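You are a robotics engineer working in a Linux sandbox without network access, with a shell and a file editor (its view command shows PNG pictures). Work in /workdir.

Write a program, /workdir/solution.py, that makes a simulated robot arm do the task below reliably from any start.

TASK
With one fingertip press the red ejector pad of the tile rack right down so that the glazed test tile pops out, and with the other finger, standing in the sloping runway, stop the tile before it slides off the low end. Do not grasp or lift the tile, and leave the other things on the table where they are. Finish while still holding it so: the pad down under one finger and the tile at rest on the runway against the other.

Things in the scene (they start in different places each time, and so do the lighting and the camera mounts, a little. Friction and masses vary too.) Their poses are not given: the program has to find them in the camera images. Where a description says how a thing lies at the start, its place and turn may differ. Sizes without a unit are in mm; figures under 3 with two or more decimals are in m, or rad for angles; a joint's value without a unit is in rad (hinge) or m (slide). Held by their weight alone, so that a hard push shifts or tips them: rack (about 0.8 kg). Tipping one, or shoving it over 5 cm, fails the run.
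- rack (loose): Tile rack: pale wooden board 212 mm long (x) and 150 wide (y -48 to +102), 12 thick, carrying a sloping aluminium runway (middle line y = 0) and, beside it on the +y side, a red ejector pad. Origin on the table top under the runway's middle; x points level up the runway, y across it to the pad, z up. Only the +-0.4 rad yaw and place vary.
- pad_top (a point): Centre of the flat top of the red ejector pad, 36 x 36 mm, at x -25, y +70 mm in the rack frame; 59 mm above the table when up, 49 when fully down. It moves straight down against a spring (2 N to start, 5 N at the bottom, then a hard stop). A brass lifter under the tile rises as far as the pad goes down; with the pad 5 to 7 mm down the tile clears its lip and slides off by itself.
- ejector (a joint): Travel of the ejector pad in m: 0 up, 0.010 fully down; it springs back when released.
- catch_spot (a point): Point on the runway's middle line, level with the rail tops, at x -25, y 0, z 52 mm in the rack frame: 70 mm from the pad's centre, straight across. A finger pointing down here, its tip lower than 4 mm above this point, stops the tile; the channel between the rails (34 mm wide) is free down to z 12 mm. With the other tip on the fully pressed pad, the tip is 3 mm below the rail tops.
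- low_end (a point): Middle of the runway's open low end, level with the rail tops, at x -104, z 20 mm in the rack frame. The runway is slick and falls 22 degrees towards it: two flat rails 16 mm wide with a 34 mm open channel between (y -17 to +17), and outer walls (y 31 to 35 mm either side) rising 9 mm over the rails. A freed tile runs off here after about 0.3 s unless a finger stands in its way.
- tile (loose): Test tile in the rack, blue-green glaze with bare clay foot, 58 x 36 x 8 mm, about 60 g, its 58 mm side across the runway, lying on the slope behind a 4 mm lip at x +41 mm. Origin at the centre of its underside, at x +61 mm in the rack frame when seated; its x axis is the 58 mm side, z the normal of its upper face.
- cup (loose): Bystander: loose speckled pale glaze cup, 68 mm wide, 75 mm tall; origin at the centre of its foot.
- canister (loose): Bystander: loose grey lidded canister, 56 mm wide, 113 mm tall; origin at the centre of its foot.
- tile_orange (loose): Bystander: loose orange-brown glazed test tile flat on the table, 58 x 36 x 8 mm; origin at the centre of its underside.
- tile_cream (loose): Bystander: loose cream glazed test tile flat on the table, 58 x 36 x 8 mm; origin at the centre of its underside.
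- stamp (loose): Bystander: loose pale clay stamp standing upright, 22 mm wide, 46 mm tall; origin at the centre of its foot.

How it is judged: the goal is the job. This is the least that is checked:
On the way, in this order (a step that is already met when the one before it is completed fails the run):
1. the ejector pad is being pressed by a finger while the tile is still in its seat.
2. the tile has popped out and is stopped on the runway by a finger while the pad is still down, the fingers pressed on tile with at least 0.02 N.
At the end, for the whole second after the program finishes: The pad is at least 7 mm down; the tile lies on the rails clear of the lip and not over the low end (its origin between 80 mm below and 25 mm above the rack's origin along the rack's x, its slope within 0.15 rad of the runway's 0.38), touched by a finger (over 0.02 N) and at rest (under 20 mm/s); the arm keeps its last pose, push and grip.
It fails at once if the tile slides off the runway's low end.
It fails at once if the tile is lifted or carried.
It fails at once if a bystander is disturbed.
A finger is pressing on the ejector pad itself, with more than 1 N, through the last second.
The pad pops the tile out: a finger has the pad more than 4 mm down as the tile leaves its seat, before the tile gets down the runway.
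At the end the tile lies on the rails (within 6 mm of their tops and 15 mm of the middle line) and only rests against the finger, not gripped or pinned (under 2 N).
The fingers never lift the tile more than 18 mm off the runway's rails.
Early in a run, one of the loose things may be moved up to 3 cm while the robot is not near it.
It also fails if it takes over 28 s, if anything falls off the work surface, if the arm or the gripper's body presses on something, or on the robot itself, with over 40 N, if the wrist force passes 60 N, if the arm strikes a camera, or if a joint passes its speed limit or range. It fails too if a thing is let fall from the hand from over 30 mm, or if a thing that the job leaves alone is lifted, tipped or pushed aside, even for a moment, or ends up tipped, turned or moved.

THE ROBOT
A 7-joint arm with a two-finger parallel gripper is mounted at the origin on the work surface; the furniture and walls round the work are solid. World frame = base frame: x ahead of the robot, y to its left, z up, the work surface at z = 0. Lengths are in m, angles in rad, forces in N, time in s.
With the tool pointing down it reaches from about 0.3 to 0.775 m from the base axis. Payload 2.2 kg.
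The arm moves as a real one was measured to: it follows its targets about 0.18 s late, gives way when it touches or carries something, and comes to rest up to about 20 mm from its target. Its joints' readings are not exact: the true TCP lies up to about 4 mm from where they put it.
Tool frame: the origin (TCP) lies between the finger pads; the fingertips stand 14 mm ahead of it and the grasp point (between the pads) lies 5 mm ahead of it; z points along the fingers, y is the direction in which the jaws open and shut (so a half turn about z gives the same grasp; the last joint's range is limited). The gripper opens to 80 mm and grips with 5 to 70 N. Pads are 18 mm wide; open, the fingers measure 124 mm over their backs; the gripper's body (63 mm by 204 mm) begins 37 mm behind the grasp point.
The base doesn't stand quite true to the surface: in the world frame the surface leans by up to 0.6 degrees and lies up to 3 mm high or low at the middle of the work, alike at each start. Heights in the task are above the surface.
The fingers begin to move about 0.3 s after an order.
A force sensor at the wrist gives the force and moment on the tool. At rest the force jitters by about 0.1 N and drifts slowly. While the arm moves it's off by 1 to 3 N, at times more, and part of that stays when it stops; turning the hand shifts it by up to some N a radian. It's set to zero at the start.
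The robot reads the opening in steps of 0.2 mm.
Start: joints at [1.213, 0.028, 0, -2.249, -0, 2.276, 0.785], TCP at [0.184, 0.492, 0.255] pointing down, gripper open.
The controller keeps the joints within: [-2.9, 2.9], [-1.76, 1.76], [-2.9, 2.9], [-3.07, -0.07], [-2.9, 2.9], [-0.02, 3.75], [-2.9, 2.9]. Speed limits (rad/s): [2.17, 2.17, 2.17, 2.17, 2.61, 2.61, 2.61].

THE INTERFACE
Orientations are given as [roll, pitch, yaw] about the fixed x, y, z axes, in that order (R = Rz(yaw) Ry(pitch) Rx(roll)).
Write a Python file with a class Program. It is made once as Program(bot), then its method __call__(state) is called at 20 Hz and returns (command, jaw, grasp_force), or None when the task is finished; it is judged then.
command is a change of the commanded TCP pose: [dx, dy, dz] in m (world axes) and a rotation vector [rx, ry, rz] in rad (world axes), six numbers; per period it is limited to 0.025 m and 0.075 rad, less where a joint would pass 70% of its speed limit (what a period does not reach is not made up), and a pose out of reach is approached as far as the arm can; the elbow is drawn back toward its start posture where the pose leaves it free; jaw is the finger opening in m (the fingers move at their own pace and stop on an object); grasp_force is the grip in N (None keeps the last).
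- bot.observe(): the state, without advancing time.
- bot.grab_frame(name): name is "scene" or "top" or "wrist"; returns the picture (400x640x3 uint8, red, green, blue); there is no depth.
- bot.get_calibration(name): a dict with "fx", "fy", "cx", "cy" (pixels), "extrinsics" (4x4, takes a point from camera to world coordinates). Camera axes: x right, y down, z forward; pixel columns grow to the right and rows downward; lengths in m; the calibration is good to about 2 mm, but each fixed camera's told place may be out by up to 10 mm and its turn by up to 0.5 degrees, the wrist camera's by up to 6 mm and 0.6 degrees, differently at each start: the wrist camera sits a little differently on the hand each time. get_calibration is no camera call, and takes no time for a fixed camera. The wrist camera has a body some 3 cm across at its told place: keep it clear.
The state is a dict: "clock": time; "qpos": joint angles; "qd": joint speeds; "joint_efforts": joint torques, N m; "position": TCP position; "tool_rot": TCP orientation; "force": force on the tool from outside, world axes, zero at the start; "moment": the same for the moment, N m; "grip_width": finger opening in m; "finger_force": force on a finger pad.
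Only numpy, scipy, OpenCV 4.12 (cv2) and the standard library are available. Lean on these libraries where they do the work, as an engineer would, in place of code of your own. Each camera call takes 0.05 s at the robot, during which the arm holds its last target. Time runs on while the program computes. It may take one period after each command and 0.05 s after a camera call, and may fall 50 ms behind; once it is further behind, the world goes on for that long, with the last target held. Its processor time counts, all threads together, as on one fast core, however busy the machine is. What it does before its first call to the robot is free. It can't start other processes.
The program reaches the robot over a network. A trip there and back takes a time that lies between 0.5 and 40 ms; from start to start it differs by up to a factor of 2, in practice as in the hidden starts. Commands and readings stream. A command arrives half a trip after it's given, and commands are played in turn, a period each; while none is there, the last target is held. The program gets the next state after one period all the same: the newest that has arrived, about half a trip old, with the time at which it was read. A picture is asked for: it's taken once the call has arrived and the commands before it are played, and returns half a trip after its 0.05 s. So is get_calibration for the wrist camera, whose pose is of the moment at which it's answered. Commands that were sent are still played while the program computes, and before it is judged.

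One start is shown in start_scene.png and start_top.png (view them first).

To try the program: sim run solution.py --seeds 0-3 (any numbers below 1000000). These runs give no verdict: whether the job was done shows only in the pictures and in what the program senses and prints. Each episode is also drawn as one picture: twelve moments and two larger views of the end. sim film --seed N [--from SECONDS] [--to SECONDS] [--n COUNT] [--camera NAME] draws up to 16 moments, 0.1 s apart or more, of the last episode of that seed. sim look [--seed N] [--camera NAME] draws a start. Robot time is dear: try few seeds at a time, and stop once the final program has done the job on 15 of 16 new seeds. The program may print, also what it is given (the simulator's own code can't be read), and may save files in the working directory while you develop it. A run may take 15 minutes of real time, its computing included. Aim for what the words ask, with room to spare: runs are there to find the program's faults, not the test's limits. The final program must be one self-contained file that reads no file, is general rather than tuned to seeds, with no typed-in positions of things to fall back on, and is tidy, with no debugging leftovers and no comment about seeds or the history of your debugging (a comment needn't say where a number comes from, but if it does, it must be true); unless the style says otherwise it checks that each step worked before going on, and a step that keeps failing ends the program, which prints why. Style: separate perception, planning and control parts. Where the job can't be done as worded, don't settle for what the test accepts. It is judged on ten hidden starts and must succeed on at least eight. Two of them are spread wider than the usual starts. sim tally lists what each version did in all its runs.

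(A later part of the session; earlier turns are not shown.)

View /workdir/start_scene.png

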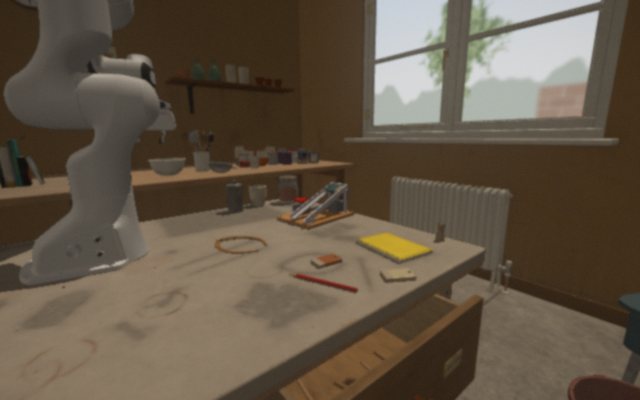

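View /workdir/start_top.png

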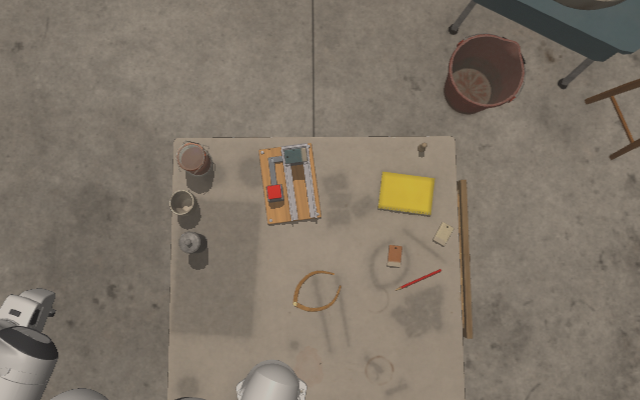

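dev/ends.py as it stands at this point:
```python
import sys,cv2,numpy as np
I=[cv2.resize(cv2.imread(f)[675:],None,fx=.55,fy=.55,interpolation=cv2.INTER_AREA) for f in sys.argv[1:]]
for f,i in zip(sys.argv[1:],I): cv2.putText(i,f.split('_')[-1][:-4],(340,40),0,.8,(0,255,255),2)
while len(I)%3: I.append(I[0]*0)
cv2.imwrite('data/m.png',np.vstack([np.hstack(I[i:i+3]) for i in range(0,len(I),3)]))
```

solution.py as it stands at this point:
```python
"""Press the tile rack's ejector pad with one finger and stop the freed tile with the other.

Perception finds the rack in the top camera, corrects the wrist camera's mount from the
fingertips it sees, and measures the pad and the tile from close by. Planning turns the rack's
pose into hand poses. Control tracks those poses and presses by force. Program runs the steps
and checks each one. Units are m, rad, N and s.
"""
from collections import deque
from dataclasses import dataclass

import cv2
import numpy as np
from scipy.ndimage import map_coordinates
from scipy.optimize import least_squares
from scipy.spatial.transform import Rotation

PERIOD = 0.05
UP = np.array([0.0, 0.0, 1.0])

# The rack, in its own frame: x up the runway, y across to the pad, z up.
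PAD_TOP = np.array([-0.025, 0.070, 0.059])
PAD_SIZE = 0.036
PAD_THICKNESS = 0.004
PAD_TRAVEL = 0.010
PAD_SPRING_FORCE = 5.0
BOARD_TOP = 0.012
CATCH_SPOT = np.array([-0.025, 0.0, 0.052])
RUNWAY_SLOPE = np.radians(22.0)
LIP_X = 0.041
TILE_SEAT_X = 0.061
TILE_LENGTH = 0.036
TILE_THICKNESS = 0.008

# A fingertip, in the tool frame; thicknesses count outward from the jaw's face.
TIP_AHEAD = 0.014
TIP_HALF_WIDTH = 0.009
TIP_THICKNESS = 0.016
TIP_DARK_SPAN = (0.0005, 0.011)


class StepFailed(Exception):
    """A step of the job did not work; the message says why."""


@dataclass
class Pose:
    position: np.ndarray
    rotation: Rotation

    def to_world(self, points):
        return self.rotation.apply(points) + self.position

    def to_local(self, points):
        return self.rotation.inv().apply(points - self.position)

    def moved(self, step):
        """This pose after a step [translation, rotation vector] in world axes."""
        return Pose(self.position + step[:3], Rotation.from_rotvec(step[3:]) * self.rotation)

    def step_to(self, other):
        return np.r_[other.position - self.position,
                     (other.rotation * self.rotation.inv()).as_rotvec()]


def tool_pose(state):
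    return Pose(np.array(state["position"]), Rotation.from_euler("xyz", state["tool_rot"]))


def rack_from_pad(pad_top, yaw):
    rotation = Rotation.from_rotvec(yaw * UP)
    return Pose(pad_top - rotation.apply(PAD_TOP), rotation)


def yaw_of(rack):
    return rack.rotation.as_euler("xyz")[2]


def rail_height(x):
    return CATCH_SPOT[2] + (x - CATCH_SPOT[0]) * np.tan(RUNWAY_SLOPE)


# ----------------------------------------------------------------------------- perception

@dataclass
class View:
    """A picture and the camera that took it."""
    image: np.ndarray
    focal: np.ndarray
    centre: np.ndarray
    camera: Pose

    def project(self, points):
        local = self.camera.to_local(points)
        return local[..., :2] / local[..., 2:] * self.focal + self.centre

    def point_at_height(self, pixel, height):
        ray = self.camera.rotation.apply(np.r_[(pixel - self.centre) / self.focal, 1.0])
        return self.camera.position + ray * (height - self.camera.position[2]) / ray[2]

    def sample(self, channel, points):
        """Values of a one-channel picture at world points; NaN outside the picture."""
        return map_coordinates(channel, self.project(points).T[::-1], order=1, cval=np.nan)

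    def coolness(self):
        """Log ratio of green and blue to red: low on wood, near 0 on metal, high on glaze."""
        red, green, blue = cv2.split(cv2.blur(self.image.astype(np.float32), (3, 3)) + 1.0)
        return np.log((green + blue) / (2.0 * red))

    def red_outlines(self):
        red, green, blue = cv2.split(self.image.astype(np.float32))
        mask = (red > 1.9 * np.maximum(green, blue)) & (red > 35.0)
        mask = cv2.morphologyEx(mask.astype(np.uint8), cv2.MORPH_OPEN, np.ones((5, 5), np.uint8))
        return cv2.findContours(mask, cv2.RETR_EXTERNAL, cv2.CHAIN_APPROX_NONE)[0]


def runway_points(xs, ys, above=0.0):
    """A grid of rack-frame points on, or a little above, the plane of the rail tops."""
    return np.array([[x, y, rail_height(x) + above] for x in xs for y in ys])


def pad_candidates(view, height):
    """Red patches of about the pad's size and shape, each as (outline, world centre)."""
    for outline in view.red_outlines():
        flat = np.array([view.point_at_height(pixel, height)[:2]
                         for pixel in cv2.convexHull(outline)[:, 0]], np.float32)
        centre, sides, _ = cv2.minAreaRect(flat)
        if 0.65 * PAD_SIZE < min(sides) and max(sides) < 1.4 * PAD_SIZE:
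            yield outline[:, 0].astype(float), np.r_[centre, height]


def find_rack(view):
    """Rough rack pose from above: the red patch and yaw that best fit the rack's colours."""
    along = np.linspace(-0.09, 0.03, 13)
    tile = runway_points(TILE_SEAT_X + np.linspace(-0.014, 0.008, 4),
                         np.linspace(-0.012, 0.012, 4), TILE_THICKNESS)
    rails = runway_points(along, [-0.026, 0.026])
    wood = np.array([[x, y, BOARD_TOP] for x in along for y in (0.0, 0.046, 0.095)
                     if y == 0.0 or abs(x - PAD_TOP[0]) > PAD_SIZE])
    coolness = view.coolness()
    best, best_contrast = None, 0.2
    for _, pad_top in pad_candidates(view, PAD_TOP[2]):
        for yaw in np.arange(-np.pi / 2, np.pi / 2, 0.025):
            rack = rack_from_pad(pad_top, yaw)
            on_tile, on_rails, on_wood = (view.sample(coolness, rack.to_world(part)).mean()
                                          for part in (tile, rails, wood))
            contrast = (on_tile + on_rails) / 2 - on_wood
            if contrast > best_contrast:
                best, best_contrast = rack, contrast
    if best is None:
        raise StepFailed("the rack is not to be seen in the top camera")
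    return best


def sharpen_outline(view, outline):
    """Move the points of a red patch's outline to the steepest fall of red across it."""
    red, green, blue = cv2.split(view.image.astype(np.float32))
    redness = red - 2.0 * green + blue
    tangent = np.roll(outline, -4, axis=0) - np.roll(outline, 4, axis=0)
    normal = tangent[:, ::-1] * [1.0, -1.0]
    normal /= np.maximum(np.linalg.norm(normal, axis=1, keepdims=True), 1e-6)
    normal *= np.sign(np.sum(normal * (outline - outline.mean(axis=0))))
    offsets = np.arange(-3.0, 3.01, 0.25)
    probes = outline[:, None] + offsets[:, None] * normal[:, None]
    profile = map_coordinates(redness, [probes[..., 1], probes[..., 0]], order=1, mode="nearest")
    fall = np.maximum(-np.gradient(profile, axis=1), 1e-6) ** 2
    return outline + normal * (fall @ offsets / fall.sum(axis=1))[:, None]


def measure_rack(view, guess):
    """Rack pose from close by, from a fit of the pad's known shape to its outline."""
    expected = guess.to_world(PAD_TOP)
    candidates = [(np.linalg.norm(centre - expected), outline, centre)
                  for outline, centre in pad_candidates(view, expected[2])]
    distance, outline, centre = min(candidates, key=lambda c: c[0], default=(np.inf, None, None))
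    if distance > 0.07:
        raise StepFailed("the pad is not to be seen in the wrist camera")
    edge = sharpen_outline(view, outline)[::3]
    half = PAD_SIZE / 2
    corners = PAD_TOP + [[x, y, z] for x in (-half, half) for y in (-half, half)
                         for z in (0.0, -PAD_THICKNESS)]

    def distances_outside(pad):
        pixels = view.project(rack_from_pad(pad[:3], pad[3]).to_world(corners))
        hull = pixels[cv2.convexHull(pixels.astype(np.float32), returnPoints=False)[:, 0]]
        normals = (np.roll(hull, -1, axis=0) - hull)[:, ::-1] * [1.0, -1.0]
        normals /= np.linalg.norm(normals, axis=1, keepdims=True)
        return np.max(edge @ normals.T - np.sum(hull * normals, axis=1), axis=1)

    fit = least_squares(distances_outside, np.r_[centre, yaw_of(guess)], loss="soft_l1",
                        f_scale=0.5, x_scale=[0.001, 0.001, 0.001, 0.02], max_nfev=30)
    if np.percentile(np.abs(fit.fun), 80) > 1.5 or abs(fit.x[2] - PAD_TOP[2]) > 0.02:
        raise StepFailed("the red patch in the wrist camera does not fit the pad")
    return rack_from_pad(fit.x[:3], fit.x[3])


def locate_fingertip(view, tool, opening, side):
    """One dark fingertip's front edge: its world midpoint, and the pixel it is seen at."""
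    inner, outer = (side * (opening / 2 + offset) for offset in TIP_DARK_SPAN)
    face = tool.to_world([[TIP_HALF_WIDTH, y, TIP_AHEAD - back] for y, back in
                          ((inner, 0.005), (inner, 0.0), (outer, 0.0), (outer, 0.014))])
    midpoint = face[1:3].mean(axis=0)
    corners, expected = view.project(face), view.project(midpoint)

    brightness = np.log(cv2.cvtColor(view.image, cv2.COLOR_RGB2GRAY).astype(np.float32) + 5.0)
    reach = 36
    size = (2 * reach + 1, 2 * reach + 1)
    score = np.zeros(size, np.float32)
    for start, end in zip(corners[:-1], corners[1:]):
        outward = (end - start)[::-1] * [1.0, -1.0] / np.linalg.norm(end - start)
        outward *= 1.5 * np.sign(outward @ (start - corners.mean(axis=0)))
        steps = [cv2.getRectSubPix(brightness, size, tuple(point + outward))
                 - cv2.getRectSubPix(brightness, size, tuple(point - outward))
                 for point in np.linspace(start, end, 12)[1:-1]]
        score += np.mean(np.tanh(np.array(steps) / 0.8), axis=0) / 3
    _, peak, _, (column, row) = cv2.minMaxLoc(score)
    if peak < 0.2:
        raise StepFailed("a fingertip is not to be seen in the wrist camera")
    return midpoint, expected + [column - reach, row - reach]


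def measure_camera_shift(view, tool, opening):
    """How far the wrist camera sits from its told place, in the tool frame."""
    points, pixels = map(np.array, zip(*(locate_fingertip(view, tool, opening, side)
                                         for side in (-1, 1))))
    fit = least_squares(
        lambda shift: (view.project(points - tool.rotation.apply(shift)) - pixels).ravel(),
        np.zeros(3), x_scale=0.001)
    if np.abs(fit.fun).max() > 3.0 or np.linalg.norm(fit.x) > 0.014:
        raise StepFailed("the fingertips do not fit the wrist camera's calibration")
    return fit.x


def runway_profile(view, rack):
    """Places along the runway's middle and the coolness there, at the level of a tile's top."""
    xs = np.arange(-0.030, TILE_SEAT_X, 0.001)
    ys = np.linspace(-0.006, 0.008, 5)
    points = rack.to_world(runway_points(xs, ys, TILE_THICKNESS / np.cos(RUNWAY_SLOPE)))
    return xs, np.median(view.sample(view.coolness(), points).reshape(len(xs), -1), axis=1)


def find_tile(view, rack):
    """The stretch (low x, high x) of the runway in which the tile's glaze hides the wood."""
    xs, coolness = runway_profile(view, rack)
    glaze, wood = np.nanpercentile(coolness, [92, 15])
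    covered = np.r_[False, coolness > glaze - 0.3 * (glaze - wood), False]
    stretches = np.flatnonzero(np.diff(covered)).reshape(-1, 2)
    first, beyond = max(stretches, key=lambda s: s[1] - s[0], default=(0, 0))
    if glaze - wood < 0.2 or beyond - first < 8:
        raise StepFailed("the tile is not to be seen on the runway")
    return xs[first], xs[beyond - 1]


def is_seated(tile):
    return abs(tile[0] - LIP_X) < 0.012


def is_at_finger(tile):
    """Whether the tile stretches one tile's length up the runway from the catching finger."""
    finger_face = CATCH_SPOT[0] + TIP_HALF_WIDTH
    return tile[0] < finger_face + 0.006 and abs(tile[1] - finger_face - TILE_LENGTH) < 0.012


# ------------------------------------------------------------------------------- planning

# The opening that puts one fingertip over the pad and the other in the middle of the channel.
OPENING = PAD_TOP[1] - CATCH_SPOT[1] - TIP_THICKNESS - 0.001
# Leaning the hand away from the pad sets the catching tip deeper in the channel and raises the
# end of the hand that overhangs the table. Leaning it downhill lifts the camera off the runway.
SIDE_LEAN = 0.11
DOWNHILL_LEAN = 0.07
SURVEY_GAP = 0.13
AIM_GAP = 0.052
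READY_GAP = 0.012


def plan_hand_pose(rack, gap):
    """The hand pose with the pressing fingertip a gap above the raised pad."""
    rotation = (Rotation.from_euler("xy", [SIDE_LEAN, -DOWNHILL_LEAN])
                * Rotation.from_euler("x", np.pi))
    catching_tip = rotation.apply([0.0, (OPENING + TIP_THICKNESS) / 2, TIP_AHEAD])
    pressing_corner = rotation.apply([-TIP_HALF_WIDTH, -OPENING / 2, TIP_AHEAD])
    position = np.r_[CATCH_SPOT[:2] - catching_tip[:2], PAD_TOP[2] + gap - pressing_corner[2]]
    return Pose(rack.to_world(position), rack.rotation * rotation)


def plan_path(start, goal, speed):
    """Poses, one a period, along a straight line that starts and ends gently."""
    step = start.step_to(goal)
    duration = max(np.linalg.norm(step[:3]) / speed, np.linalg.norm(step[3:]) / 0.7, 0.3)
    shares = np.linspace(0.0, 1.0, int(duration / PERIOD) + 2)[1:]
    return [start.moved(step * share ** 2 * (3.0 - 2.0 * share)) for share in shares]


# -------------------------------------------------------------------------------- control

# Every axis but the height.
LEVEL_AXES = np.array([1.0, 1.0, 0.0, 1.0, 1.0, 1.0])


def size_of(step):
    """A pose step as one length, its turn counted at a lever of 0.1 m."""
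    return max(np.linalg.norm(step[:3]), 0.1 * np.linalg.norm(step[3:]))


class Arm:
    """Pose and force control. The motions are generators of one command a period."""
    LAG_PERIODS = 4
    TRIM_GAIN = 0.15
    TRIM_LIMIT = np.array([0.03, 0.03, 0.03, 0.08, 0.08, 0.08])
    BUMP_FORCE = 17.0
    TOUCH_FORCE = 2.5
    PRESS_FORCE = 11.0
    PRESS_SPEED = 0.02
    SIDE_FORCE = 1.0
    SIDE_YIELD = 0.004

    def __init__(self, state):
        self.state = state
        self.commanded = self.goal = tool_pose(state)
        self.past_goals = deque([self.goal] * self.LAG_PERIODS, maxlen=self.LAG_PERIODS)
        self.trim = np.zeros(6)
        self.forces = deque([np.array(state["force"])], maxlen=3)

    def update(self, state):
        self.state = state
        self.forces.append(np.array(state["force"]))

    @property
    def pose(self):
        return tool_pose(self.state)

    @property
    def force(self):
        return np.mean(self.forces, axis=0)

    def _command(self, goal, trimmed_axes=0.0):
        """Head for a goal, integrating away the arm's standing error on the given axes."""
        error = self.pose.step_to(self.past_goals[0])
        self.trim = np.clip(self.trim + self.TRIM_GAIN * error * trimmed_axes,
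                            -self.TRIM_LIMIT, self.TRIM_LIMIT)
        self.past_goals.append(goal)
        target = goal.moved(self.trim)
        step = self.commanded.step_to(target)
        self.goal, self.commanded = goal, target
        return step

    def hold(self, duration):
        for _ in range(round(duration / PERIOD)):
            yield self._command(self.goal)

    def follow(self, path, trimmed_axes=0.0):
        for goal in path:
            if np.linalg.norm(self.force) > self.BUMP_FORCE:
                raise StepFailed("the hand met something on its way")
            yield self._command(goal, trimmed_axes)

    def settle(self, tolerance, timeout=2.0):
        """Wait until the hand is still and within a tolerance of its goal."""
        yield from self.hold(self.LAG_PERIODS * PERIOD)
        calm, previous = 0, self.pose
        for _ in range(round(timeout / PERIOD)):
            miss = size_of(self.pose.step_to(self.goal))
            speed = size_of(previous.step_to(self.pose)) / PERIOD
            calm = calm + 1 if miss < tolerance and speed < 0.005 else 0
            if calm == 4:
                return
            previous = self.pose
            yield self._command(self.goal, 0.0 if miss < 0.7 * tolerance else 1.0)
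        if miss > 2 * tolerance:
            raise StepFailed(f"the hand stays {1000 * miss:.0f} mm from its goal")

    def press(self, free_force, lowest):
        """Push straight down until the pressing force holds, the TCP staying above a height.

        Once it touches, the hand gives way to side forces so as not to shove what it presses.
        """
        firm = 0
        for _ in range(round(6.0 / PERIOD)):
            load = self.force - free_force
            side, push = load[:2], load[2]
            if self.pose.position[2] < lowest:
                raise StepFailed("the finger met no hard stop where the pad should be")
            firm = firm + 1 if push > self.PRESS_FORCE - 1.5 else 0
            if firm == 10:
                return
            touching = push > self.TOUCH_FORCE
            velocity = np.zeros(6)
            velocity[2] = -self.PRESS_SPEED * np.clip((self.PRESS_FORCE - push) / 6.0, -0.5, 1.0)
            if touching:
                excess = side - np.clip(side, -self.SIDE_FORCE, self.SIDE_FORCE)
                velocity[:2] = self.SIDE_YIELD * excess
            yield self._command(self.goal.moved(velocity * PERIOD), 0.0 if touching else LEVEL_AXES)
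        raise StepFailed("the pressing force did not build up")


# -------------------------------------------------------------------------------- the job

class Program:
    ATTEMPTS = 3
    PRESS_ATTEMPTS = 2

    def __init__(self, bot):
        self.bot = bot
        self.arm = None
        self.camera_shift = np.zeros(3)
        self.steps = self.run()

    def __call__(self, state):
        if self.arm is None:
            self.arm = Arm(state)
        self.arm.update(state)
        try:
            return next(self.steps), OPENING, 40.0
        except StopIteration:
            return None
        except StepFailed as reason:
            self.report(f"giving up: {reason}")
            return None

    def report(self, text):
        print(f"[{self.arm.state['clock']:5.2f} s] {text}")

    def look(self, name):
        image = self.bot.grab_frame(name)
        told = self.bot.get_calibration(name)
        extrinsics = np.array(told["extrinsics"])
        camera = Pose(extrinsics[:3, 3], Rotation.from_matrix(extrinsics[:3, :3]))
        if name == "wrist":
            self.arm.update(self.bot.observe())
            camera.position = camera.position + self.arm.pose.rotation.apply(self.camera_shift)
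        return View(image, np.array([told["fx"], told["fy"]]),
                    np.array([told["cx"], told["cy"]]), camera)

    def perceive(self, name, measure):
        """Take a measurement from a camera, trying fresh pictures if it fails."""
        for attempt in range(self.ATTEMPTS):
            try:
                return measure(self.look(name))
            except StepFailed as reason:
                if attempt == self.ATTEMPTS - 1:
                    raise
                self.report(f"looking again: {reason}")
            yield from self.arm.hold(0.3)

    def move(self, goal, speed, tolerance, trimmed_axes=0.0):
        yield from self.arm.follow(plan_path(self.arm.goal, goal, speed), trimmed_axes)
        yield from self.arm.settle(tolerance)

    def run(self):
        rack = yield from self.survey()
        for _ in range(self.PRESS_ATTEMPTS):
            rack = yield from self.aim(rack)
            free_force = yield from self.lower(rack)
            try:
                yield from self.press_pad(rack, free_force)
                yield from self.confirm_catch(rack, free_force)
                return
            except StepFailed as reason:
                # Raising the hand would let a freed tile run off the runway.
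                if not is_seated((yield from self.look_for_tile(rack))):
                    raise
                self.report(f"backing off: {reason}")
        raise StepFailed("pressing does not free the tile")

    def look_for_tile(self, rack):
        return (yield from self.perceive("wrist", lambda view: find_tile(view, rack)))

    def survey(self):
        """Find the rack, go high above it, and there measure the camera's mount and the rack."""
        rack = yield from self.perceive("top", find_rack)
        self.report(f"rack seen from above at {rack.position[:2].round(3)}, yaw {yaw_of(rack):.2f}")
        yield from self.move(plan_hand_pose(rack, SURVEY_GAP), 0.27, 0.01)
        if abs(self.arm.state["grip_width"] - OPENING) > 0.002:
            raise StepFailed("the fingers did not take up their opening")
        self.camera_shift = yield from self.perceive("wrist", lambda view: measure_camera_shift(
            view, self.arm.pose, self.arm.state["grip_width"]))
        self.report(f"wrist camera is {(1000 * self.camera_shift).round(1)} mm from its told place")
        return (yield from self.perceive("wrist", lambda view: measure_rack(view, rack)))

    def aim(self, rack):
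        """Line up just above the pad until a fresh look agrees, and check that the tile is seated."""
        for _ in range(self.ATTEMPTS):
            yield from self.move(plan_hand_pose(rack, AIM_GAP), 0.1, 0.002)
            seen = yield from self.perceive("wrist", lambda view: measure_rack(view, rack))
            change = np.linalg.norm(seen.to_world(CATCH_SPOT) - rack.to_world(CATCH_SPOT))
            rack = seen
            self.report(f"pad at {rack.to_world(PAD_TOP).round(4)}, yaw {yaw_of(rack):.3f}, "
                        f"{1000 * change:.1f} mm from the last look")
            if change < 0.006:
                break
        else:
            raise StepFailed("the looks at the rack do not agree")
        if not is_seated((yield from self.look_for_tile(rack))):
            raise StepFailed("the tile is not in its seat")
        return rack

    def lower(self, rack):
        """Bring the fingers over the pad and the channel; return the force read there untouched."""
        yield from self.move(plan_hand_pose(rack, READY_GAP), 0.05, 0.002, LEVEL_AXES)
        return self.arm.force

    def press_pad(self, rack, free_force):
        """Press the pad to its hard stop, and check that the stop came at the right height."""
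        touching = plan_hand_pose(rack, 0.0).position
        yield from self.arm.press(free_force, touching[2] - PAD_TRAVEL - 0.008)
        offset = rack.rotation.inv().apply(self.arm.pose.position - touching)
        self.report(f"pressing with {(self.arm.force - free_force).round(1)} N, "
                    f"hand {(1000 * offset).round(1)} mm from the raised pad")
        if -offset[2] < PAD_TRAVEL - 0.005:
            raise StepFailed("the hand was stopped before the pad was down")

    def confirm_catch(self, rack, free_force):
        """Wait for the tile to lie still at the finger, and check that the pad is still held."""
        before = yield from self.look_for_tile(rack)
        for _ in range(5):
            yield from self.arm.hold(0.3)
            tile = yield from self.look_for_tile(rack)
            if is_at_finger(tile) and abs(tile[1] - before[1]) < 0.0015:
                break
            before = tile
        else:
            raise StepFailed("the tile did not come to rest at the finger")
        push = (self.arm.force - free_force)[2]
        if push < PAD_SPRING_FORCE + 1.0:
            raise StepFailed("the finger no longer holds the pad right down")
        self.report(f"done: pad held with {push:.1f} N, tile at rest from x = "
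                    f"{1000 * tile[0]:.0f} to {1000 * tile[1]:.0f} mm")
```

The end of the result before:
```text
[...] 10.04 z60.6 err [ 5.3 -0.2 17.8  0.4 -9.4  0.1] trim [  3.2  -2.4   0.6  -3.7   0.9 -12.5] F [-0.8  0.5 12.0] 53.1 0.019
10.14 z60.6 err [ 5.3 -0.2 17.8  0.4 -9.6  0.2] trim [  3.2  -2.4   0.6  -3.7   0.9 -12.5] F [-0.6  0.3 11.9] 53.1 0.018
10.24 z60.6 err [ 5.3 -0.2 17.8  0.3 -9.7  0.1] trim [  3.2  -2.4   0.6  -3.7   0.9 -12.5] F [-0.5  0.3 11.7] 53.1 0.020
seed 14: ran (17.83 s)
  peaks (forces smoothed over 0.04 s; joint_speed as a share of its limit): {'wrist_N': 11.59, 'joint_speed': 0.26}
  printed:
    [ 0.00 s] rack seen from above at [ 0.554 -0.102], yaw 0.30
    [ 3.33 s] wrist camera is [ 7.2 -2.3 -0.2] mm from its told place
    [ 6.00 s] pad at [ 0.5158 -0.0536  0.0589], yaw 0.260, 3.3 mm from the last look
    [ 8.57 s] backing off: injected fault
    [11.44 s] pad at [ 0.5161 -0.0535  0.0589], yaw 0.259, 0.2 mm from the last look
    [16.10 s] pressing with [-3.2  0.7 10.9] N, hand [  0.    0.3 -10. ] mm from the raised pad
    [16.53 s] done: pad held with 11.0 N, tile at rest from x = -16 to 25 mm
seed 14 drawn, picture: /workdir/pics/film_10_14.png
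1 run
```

```bash
cd /workdir; python - <<'E'
s=open('solution.py').read()
def rep(a,b):
    global s
    assert s.count(a)==1,a
    s=s.replace(a,b)
rep('''    SIDE_FORCE = 1.0
    SIDE_YIELD = 0.004
''','')
rep('''above a height.

        Once it touches, the hand gives way to side forces so as not to shove what it presses.
        """''','''above a height."""''')
rep('''            load = self.force - free_force
            side, push = load[:2], load[2]
''','''            push = (self.force - free_force)[2]
''')
a=s.index("            touching = push > self.TOUCH_FORCE"); b=s.index('        raise StepFailed("the pressing force did not')
s=s[:a]+'''            speed = self.PRESS_SPEED * np.clip((self.PRESS_FORCE - push) / 6.0, -0.5, 1.0)
            goal = self.goal.moved(np.r_[-UP * speed * PERIOD, np.zeros(3)])
            yield self._command(goal, LEVEL_AXES if push < self.TOUCH_FORCE else 0.0)
'''+s[b:]
rep("if firm == 10:","if firm == 6:")
rep('''            return next(self.steps), OPENING, 40.0''','''            return next(self.steps), OPENING, GRIP_FORCE''')
rep('''SURVEY_GAP =''','''GRIP_FORCE = 40.0
# Heights of the pressing fingertip over the raised pad.
SURVEY_GAP =''')
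open('solution.py','w').write(s)
E
sim run solution.py --seeds 1000-1007
```

```text
seed 1000: ran (12.14 s)
  peaks (forces smoothed over 0.04 s; joint_speed as a share of its limit): {'wrist_N': 11.61, 'joint_speed': 0.28}
  printed:
    [ 0.00 s] rack seen from above at [ 0.54  -0.087], yaw -0.22
    [ 3.21 s] wrist camera is [ 4.9 -0.8 -0.5] mm from its told place
    [ 5.47 s] pad at [ 0.5296 -0.0201  0.0587], yaw -0.263, 4.7 mm from the last look
    [10.43 s] pressing with [-3.9  0.8 10.4] N, hand [ 0.9  0.4 -9.5] mm from the raised pad
    [10.84 s] done: pad held with 10.6 N, tile at rest from x = -17 to 25 mm
seed 1001: ran (11.14 s)
  peaks (forces smoothed over 0.04 s; joint_speed as a share of its limit): {'wrist_N': 10.66, 'joint_speed': 0.28}
  printed:
    [ 0.00 s] rack seen from above at [ 0.531 -0.095], yaw 0.30
    [ 3.17 s] wrist camera is [ 8.  -4.1 -2.5] mm from its told place
    [ 5.35 s] pad at [ 0.49   -0.0245  0.0587], yaw 0.267, 5.7 mm from the last look
    [ 9.41 s] pressing with [-3.3  0.1  9.8] N, hand [-0.5 -0.1 -9.8] mm from the raised pad
    [ 9.84 s] done: pad held with 10.3 N, tile at rest from x = -17 to 25 mm
seed 1002: ran (13.49 s)
  peaks (forces smoothed over 0.04 s; joint_speed as a share of its limit): {'wrist_N': 11.5, 'joint_speed': 0.33}
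  printed:
    [ 0.00 s] rack seen from above at [ 0.499 -0.196], yaw -0.07
    [ 3.41 s] wrist camera is [ 3.6 -0.7  3.3] mm from its told place
    [ 6.38 s] pad at [ 0.4768 -0.117   0.0582], yaw -0.125, 4.3 mm from the last look
    [11.78 s] pressing with [-2.8  0.9 10.4] N, hand [ 0.4  0.1 -9.2] mm from the raised pad
    [12.19 s] done: pad held with 10.8 N, tile at rest from x = -17 to 25 mm
seed 1003: ran (11.66 s)
  peaks (forces smoothed over 0.04 s; joint_speed as a share of its limit): {'wrist_N': 11.21, 'joint_speed': 0.31}
  printed:
    [ 0.00 s] rack seen from above at [ 0.529 -0.187], yaw 0.15
    [ 3.48 s] wrist camera is [ 8.3 -1.4 -2.4] mm from its told place
    [ 5.61 s] pad at [ 0.4934 -0.1292  0.0587], yaw 0.112, 3.9 mm from the last look
    [ 9.93 s] pressing with [-3.3  1.  10.4] N, hand [-0.2  0.2 -9.8] mm from the raised pad
    [10.36 s] done: pad held with 10.8 N, tile at rest from x = -17 to 25 mm
seed 1004: ran (11.3 s)
  peaks (forces smoothed over 0.04 s; joint_speed as a share of its limit): {'wrist_N': 11.65, 'joint_speed': 0.33}
  printed:
    [ 0.00 s] rack seen from above at [ 0.494 -0.19 ], yaw -0.07
    [ 3.36 s] wrist camera is [ 6.9 -0.8  3.4] mm from its told place
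    [ 5.78 s] pad at [ 0.4833 -0.1102  0.0597], yaw -0.122, 4.2 mm from the last look
    [ 9.58 s] pressing with [-3.4  0.7 10.4] N, hand [  0.3   0.2 -10.8] mm from the raised pad
    [10.00 s] done: pad held with 10.9 N, tile at rest from x = -15 to 26 mm
seed 1005: ran (11.56 s)
  peaks (forces smoothed over 0.04 s; joint_speed as a share of its limit): {'wrist_N': 11.2, 'joint_speed': 0.27}
  printed:
    [ 0.00 s] rack seen from above at [ 0.555 -0.122], yaw 0.13
    [ 3.38 s] wrist camera is [ 0.  -1.9  1.2] mm from its told place
    [ 5.86 s] pad at [ 0.5354 -0.046   0.0591], yaw 0.082, 3.8 mm from the last look
    [ 9.82 s] pressing with [-3.2  0.2 10.5] N, hand [  0.5   0.  -10. ] mm from the raised pad
    [10.26 s] done: pad held with 10.8 N, tile at rest from x = -17 to 24 mm
seed 1006: ran (11.34 s)
  peaks (forces smoothed over 0.04 s; joint_speed as a share of its limit): {'wrist_N': 12.46, 'joint_speed': 0.33}
  printed:
    [ 0.00 s] rack seen from above at [ 0.483 -0.178], yaw -0.17
    [ 3.42 s] wrist camera is [ 2.1  2.1 -7. ] mm from its told place
    [ 5.90 s] pad at [ 0.4766 -0.1068  0.0582], yaw -0.243, 4.3 mm from the last look
    [ 9.61 s] pressing with [-2.9  1.6 10.6] N, hand [ 0.5  0.1 -9.3] mm from the raised pad
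    [10.04 s] done: pad held with 11.3 N, tile at rest from x = -16 to 24 mm
seed 1007: ran (11.27 s)
  peaks (forces smoothed over 0.04 s; joint_speed as a share of its limit): {'wrist_N': 11.62, 'joint_speed': 0.29}
  printed:
    [ 0.00 s] rack seen from above at [ 0.518 -0.061], yaw -0.20
    [ 3.27 s] wrist camera is [ 0.9  1.8 -3.4] mm from its told place
    [ 5.16 s] pad at [0.518  0.0156 0.0586], yaw -0.276, 4.3 mm from the last look
    [ 9.53 s] pressing with [-4.3 -0.7 10.5] N, hand [ 0.8  0.2 -9.4] mm from the raised pad
    [ 9.97 s] done: pad held with 10.6 N, tile at rest from x = -16 to 24 mm
seed 1000 drawn, picture: /workdir/pics/film_18_1000.png
seed 1001 drawn, picture: /workdir/pics/film_18_1001.png
seed 1002 drawn, picture: /workdir/pics/film_18_1002.png
seed 1003 drawn, picture: /workdir/pics/film_18_1003.png
seed 1004 drawn, picture: /workdir/pics/film_18_1004.png
seed 1005 drawn, picture: /workdir/pics/film_18_1005.png
seed 1006 drawn, picture: /workdir/pics/film_18_1006.png
seed 1007 drawn, picture: /workdir/pics/film_18_1007.png
8 run
```

```bash
cd /workdir; sim run solution.py --seeds 1008-1015 | grep -v drawn; python dev/ends.py pics/film_*_10[01][0-9].png; sim tally
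```

View /workdir/data/m.png

```text
seed 1008: ran (12.1 s)
  peaks (forces smoothed over 0.04 s; joint_speed as a share of its limit): {'wrist_N': 11.45, 'joint_speed': 0.25}
  printed:
    [ 0.00 s] rack seen from above at [ 0.561 -0.065], yaw 0.40
    [ 3.21 s] wrist camera is [2.8 1.6 2.4] mm from its told place
    [ 5.62 s] pad at [ 0.5039 -0.0113  0.0601], yaw 0.366, 2.7 mm from the last look
    [10.38 s] pressing with [-3.7  0.1 10.5] N, hand [ -0.2   0.2 -11.1] mm from the raised pad
    [10.80 s] done: pad held with 10.8 N, tile at rest from x = -15 to 25 mm
seed 1009: ran (11.23 s)
  peaks (forces smoothed over 0.04 s; joint_speed as a share of its limit): {'wrist_N': 12.25, 'joint_speed': 0.27}
  printed:
    [ 0.00 s] rack seen from above at [ 0.55  -0.086], yaw -0.15
    [ 3.23 s] wrist camera is [ 7.2  2.6 -2.8] mm from its told place
    [ 5.25 s] pad at [ 0.5404 -0.008   0.0588], yaw -0.200, 5.6 mm from the last look
    [ 9.51 s] pressing with [-5.2  0.3 10.5] N, hand [-0.4  0.4 -9.6] mm from the raised pad
    [ 9.93 s] done: pad held with 11.0 N, tile at rest from x = -18 to 25 mm
seed 1010: ran (11.95 s)
  peaks (forces smoothed over 0.04 s; joint_speed as a share of its limit): {'wrist_N': 12.01, 'joint_speed': 0.3}
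  printed:
    [ 0.00 s] rack seen from above at [ 0.51  -0.127], yaw 0.40
    [ 3.21 s] wrist camera is [ 6.6 -2.1 -6.6] mm from its told place
    [ 6.08 s] pad at [ 0.4689 -0.0727  0.058 ], yaw 0.355, 3.7 mm from the last look
    [10.23 s] pressing with [-4.5  0.9 10.7] N, hand [-0.6  0.6 -9.3] mm from the raised pad
    [10.65 s] done: pad held with 10.8 N, tile at rest from x = -18 to 24 mm
seed 1011: ran (11.79 s)
  peaks (forces smoothed over 0.04 s; joint_speed as a share of its limit): {'wrist_N': 11.87, 'joint_speed': 0.28}
  printed:
    [ 0.00 s] rack seen from above at [ 0.553 -0.111], yaw -0.30
    [ 3.26 s] wrist camera is [ 6.8  0.9 -3. ] mm from its told place
    [ 5.72 s] pad at [ 0.5399 -0.0403  0.0579], yaw -0.355, 4.6 mm from the last look
    [10.08 s] pressing with [-4.   0.5 10.5] N, hand [ 0.   0.1 -8.7] mm from the raised pad
    [10.49 s] done: pad held with 10.8 N, tile at rest from x = -20 to 23 mm
seed 1012: ran (12.35 s)
  peaks (forces smoothed over 0.04 s; joint_speed as a share of its limit): {'wrist_N': 11.13, 'joint_speed': 0.28}
  printed:
    [ 0.00 s] rack seen from above at [ 0.544 -0.128], yaw 0.33
    [ 3.31 s] wrist camera is [ 7.8  4.1 -0.6] mm from its told place
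    [ 6.08 s] pad at [ 0.4905 -0.071   0.059 ], yaw 0.270, 5.2 mm from the last look
    [10.63 s] pressing with [-3.3  0.6 10.3] N, hand [  0.1   0.  -10.1] mm from the raised pad
    [11.05 s] done: pad held with 10.7 N, tile at rest from x = -17 to 25 mm
seed 1013: ran (11.14 s)
  peaks (forces smoothed over 0.04 s; joint_speed as a share of its limit): {'wrist_N': 11.52, 'joint_speed': 0.28}
  printed:
    [ 0.00 s] rack seen from above at [ 0.528 -0.088], yaw -0.02
    [ 3.17 s] wrist camera is [ 5.8  3.5 -0.2] mm from its told place
    [ 5.65 s] pad at [ 0.5128 -0.0215  0.0585], yaw -0.074, 4.2 mm from the last look
    [ 9.41 s] pressing with [-3.9  0.2 10.4] N, hand [ 0.2  0.2 -9.4] mm from the raised pad
    [ 9.84 s] done: pad held with 10.8 N, tile at rest from x = -18 to 24 mm
seed 1014: ran (11.24 s)
  peaks (forces smoothed over 0.04 s; joint_speed as a share of its limit): {'wrist_N': 11.34, 'joint_speed': 0.25}
  printed:
    [ 0.00 s] rack seen from above at [ 0.55  -0.035], yaw 0.43
    [ 3.01 s] wrist camera is [ 7.3 -1.7  0.5] mm from its told place
    [ 5.72 s] pad at [0.505  0.016  0.0585], yaw 0.367, 4.8 mm from the last look
    [ 9.53 s] pressing with [-2.9  0.3 10.5] N, hand [ 0.7 -0.1 -9.5] mm from the raised pad
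    [ 9.94 s] done: pad held with 10.8 N, tile at rest from x = -16 to 26 mm
seed 1015: ran (10.98 s)
  peaks (forces smoothed over 0.04 s; joint_speed as a share of its limit): {'wrist_N': 12.76, 'joint_speed': 0.3}
  printed:
    [ 0.00 s] rack seen from above at [ 0.506 -0.051], yaw -0.30
    [ 3.23 s] wrist camera is [ 4.8 -5.6 -1.2] mm from its told place
    [ 5.10 s] pad at [0.5176 0.0112 0.0577], yaw -0.350, 3.3 mm from the last look
    [ 9.26 s] pressing with [-5.7  0.6 10.6] N, hand [-0.2 -0.5 -8.5] mm from the raised pad
    [ 9.68 s] done: pad held with 10.4 N, tile at rest from x = -18 to 24 mm
8 run
version 1, dev/explore.py: 1 runs, on seeds 3; peak wrist force 1 N, highest fall 0 mm, largest shift of a thing to be left alone 0 mm
version 2, dev/rec.py: 1 runs, on seeds 3; peak wrist force 12 N, highest fall 4 mm, largest shift of a thing to be left alone 0 mm
version 3, dev/rec.py: 5 runs, on seeds 5,20,23,25,36; peak wrist force 13 N, highest fall 4 mm, largest shift of a thing to be left alone 0 mm
version 4, dev/rec.py: 2 runs, on seeds 17,23; peak wrist force 12 N, highest fall 3 mm, largest shift of a thing to be left alone 0 mm
version 5, dev/fault.py: 1 runs, on seeds 14; peak wrist force 12 N, highest fall 4 mm, largest shift of a thing to be left alone 0 mm
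version 6, solution.py as it stands: 16 runs, on seeds 1000-1015; peak wrist force 13 N, highest fall 4 mm, largest shift of a thing to be left alone 0 mm
```

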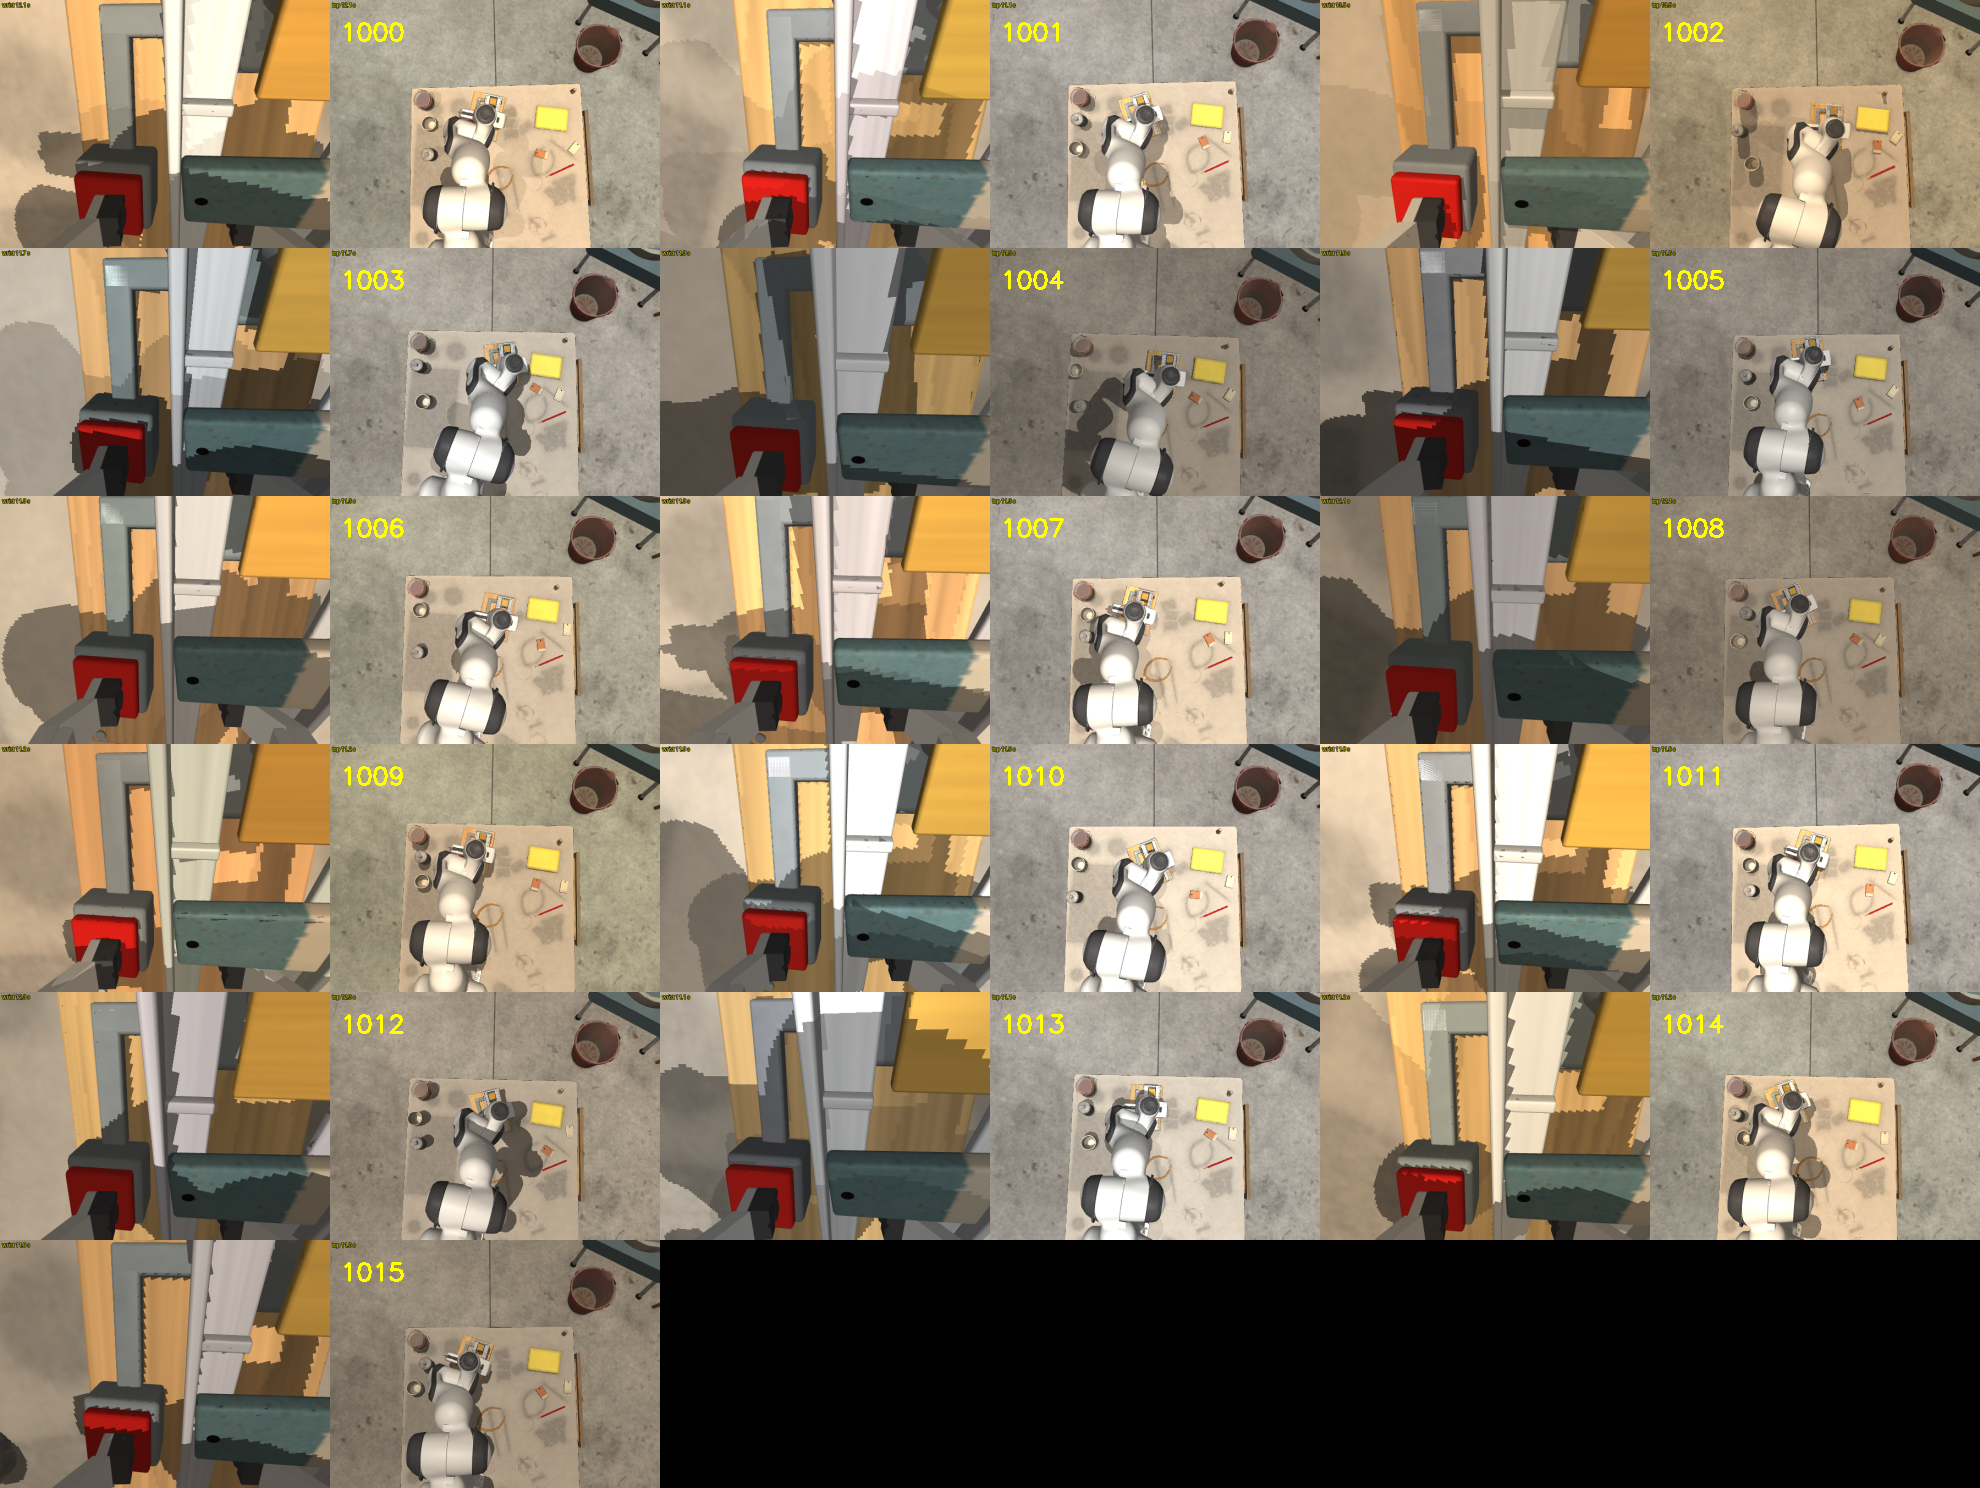

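```bash
cd /workdir; sed -n '235,480p' solution.py; grep -n -i -E 'seed|pickle|open\(' solution.py
```

```text
    xs = np.arange(-0.030, TILE_SEAT_X, 0.001)
    ys = np.linspace(-0.006, 0.008, 5)
    points = rack.to_world(runway_points(xs, ys, TILE_THICKNESS / np.cos(RUNWAY_SLOPE)))
    return xs, np.median(view.sample(view.coolness(), points).reshape(len(xs), -1), axis=1)


def find_tile(view, rack):
    """The stretch (low x, high x) of the runway in which the tile's glaze hides the wood."""
    xs, coolness = runway_profile(view, rack)
    glaze, wood = np.nanpercentile(coolness, [92, 15])
    covered = np.r_[False, coolness > glaze - 0.3 * (glaze - wood), False]
    stretches = np.flatnonzero(np.diff(covered)).reshape(-1, 2)
    first, beyond = max(stretches, key=lambda s: s[1] - s[0], default=(0, 0))
    if glaze - wood < 0.2 or beyond - first < 8:
        raise StepFailed("the tile is not to be seen on the runway")
    return xs[first], xs[beyond - 1]


def is_seated(tile):
    return abs(tile[0] - LIP_X) < 0.012


def is_at_finger(tile):
    """Whether the tile stretches one tile's length up the runway from the catching finger."""
    finger_face = CATCH_SPOT[0] + TIP_HALF_WIDTH
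    return tile[0] < finger_face + 0.006 and abs(tile[1] - finger_face - TILE_LENGTH) < 0.012


# ------------------------------------------------------------------------------- planning

# The opening that puts one fingertip over the pad and the other in the middle of the channel.
OPENING = PAD_TOP[1] - CATCH_SPOT[1] - TIP_THICKNESS - 0.001
# Leaning the hand away from the pad sets the catching tip deeper in the channel and raises the
# end of the hand that overhangs the table. Leaning it downhill lifts the camera off the runway.
SIDE_LEAN = 0.11
DOWNHILL_LEAN = 0.07
GRIP_FORCE = 40.0
# Heights of the pressing fingertip over the raised pad.
SURVEY_GAP = 0.13
AIM_GAP = 0.052
READY_GAP = 0.012


def plan_hand_pose(rack, gap):
    """The hand pose with the pressing fingertip a gap above the raised pad."""
    rotation = (Rotation.from_euler("xy", [SIDE_LEAN, -DOWNHILL_LEAN])
                * Rotation.from_euler("x", np.pi))
    catching_tip = rotation.apply([0.0, (OPENING + TIP_THICKNESS) / 2, TIP_AHEAD])
    pressing_corner = rotation.apply([-TIP_HALF_WIDTH, -OPENING / 2, TIP_AHEAD])
    position = np.r_[CATCH_SPOT[:2] - catching_tip[:2], PAD_TOP[2] + gap - pressing_corner[2]]
    return Pose(rack.to_world(position), rack.rotation * rotation)


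def plan_path(start, goal, speed):
    """Poses, one a period, along a straight line that starts and ends gently."""
    step = start.step_to(goal)
    duration = max(np.linalg.norm(step[:3]) / speed, np.linalg.norm(step[3:]) / 0.7, 0.3)
    shares = np.linspace(0.0, 1.0, int(duration / PERIOD) + 2)[1:]
    return [start.moved(step * share ** 2 * (3.0 - 2.0 * share)) for share in shares]


# -------------------------------------------------------------------------------- control

# Every axis but the height.
LEVEL_AXES = np.array([1.0, 1.0, 0.0, 1.0, 1.0, 1.0])


def size_of(step):
    """A pose step as one length, its turn counted at a lever of 0.1 m."""
    return max(np.linalg.norm(step[:3]), 0.1 * np.linalg.norm(step[3:]))


class Arm:
    """Pose and force control. The motions are generators of one command a period."""
    LAG_PERIODS = 4
    TRIM_GAIN = 0.15
    TRIM_LIMIT = np.array([0.03, 0.03, 0.03, 0.08, 0.08, 0.08])
    BUMP_FORCE = 17.0
    TOUCH_FORCE = 2.5
    PRESS_FORCE = 11.0
    PRESS_SPEED = 0.02

    def __init__(self, state):
        self.state = state
        self.commanded = self.goal = tool_pose(state)
        self.past_goals = deque([self.goal] * self.LAG_PERIODS, maxlen=self.LAG_PERIODS)
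        self.trim = np.zeros(6)
        self.forces = deque([np.array(state["force"])], maxlen=3)

    def update(self, state):
        self.state = state
        self.forces.append(np.array(state["force"]))

    @property
    def pose(self):
        return tool_pose(self.state)

    @property
    def force(self):
        return np.mean(self.forces, axis=0)

    def _command(self, goal, trimmed_axes=0.0):
        """Head for a goal, integrating away the arm's standing error on the given axes."""
        error = self.pose.step_to(self.past_goals[0])
        self.trim = np.clip(self.trim + self.TRIM_GAIN * error * trimmed_axes,
                            -self.TRIM_LIMIT, self.TRIM_LIMIT)
        self.past_goals.append(goal)
        target = goal.moved(self.trim)
        step = self.commanded.step_to(target)
        self.goal, self.commanded = goal, target
        return step

    def hold(self, duration):
        for _ in range(round(duration / PERIOD)):
            yield self._command(self.goal)

    def follow(self, path, trimmed_axes=0.0):
        for goal in path:
            if np.linalg.norm(self.force) > self.BUMP_FORCE:
                raise StepFailed("the hand met something on its way")
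            yield self._command(goal, trimmed_axes)

    def settle(self, tolerance, timeout=2.0):
        """Wait until the hand is still and within a tolerance of its goal."""
        yield from self.hold(self.LAG_PERIODS * PERIOD)
        calm, previous = 0, self.pose
        for _ in range(round(timeout / PERIOD)):
            miss = size_of(self.pose.step_to(self.goal))
            speed = size_of(previous.step_to(self.pose)) / PERIOD
            calm = calm + 1 if miss < tolerance and speed < 0.005 else 0
            if calm == 4:
                return
            previous = self.pose
            yield self._command(self.goal, 0.0 if miss < 0.7 * tolerance else 1.0)
        if miss > 2 * tolerance:
            raise StepFailed(f"the hand stays {1000 * miss:.0f} mm from its goal")

    def press(self, free_force, lowest):
        """Push straight down until the pressing force holds, the TCP staying above a height."""
        firm = 0
        for _ in range(round(6.0 / PERIOD)):
            push = (self.force - free_force)[2]
            if self.pose.position[2] < lowest:
                raise StepFailed("the finger met no hard stop where the pad should be")
            firm = firm + 1 if push > self.PRESS_FORCE - 1.5 else 0
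            if firm == 6:
                return
            speed = self.PRESS_SPEED * np.clip((self.PRESS_FORCE - push) / 6.0, -0.5, 1.0)
            goal = self.goal.moved(np.r_[-UP * speed * PERIOD, np.zeros(3)])
            yield self._command(goal, LEVEL_AXES if push < self.TOUCH_FORCE else 0.0)
        raise StepFailed("the pressing force did not build up")


# -------------------------------------------------------------------------------- the job

class Program:
    ATTEMPTS = 3
    PRESS_ATTEMPTS = 2

    def __init__(self, bot):
        self.bot = bot
        self.arm = None
        self.camera_shift = np.zeros(3)
        self.steps = self.run()

    def __call__(self, state):
        if self.arm is None:
            self.arm = Arm(state)
        self.arm.update(state)
        try:
            return next(self.steps), OPENING, GRIP_FORCE
        except StopIteration:
            return None
        except StepFailed as reason:
            self.report(f"giving up: {reason}")
            return None

    def report(self, text):
        print(f"[{self.arm.state['clock']:5.2f} s] {text}")

    def look(self, name):
        image = self.bot.grab_frame(name)
        told = self.bot.get_calibration(name)
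        extrinsics = np.array(told["extrinsics"])
        camera = Pose(extrinsics[:3, 3], Rotation.from_matrix(extrinsics[:3, :3]))
        if name == "wrist":
            self.arm.update(self.bot.observe())
            camera.position = camera.position + self.arm.pose.rotation.apply(self.camera_shift)
        return View(image, np.array([told["fx"], told["fy"]]),
                    np.array([told["cx"], told["cy"]]), camera)

    def perceive(self, name, measure):
        """Take a measurement from a camera, trying fresh pictures if it fails."""
        for attempt in range(self.ATTEMPTS):
            try:
                return measure(self.look(name))
            except StepFailed as reason:
                if attempt == self.ATTEMPTS - 1:
                    raise
                self.report(f"looking again: {reason}")
            yield from self.arm.hold(0.3)

    def move(self, goal, speed, tolerance, trimmed_axes=0.0):
        yield from self.arm.follow(plan_path(self.arm.goal, goal, speed), trimmed_axes)
        yield from self.arm.settle(tolerance)

    def run(self):
        rack = yield from self.survey()
        for _ in range(self.PRESS_ATTEMPTS):
            rack = yield from self.aim(rack)
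            free_force = yield from self.lower(rack)
            try:
                yield from self.press_pad(rack, free_force)
                yield from self.confirm_catch(rack, free_force)
                return
            except StepFailed as reason:
                # Raising the hand would let a freed tile run off the runway.
                if not is_seated((yield from self.look_for_tile(rack))):
                    raise
                self.report(f"backing off: {reason}")
        raise StepFailed("pressing does not free the tile")

    def look_for_tile(self, rack):
        return (yield from self.perceive("wrist", lambda view: find_tile(view, rack)))

    def survey(self):
        """Find the rack, go high above it, and there measure the camera's mount and the rack."""
        rack = yield from self.perceive("top", find_rack)
        self.report(f"rack seen from above at {rack.position[:2].round(3)}, yaw {yaw_of(rack):.2f}")
        yield from self.move(plan_hand_pose(rack, SURVEY_GAP), 0.27, 0.01)
        if abs(self.arm.state["grip_width"] - OPENING) > 0.002:
            raise StepFailed("the fingers did not take up their opening")
        self.camera_shift = yield from self.perceive("wrist", lambda view: measure_camera_shift(
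            view, self.arm.pose, self.arm.state["grip_width"]))
        self.report(f"wrist camera is {(1000 * self.camera_shift).round(1)} mm from its told place")
        return (yield from self.perceive("wrist", lambda view: measure_rack(view, rack)))

    def aim(self, rack):
        """Line up just above the pad until a fresh look agrees, and check that the tile is seated."""
        for _ in range(self.ATTEMPTS):
            yield from self.move(plan_hand_pose(rack, AIM_GAP), 0.1, 0.002)
            seen = yield from self.perceive("wrist", lambda view: measure_rack(view, rack))
            change = np.linalg.norm(seen.to_world(CATCH_SPOT) - rack.to_world(CATCH_SPOT))
            rack = seen
            self.report(f"pad at {rack.to_world(PAD_TOP).round(4)}, yaw {yaw_of(rack):.3f}, "
                        f"{1000 * change:.1f} mm from the last look")
```

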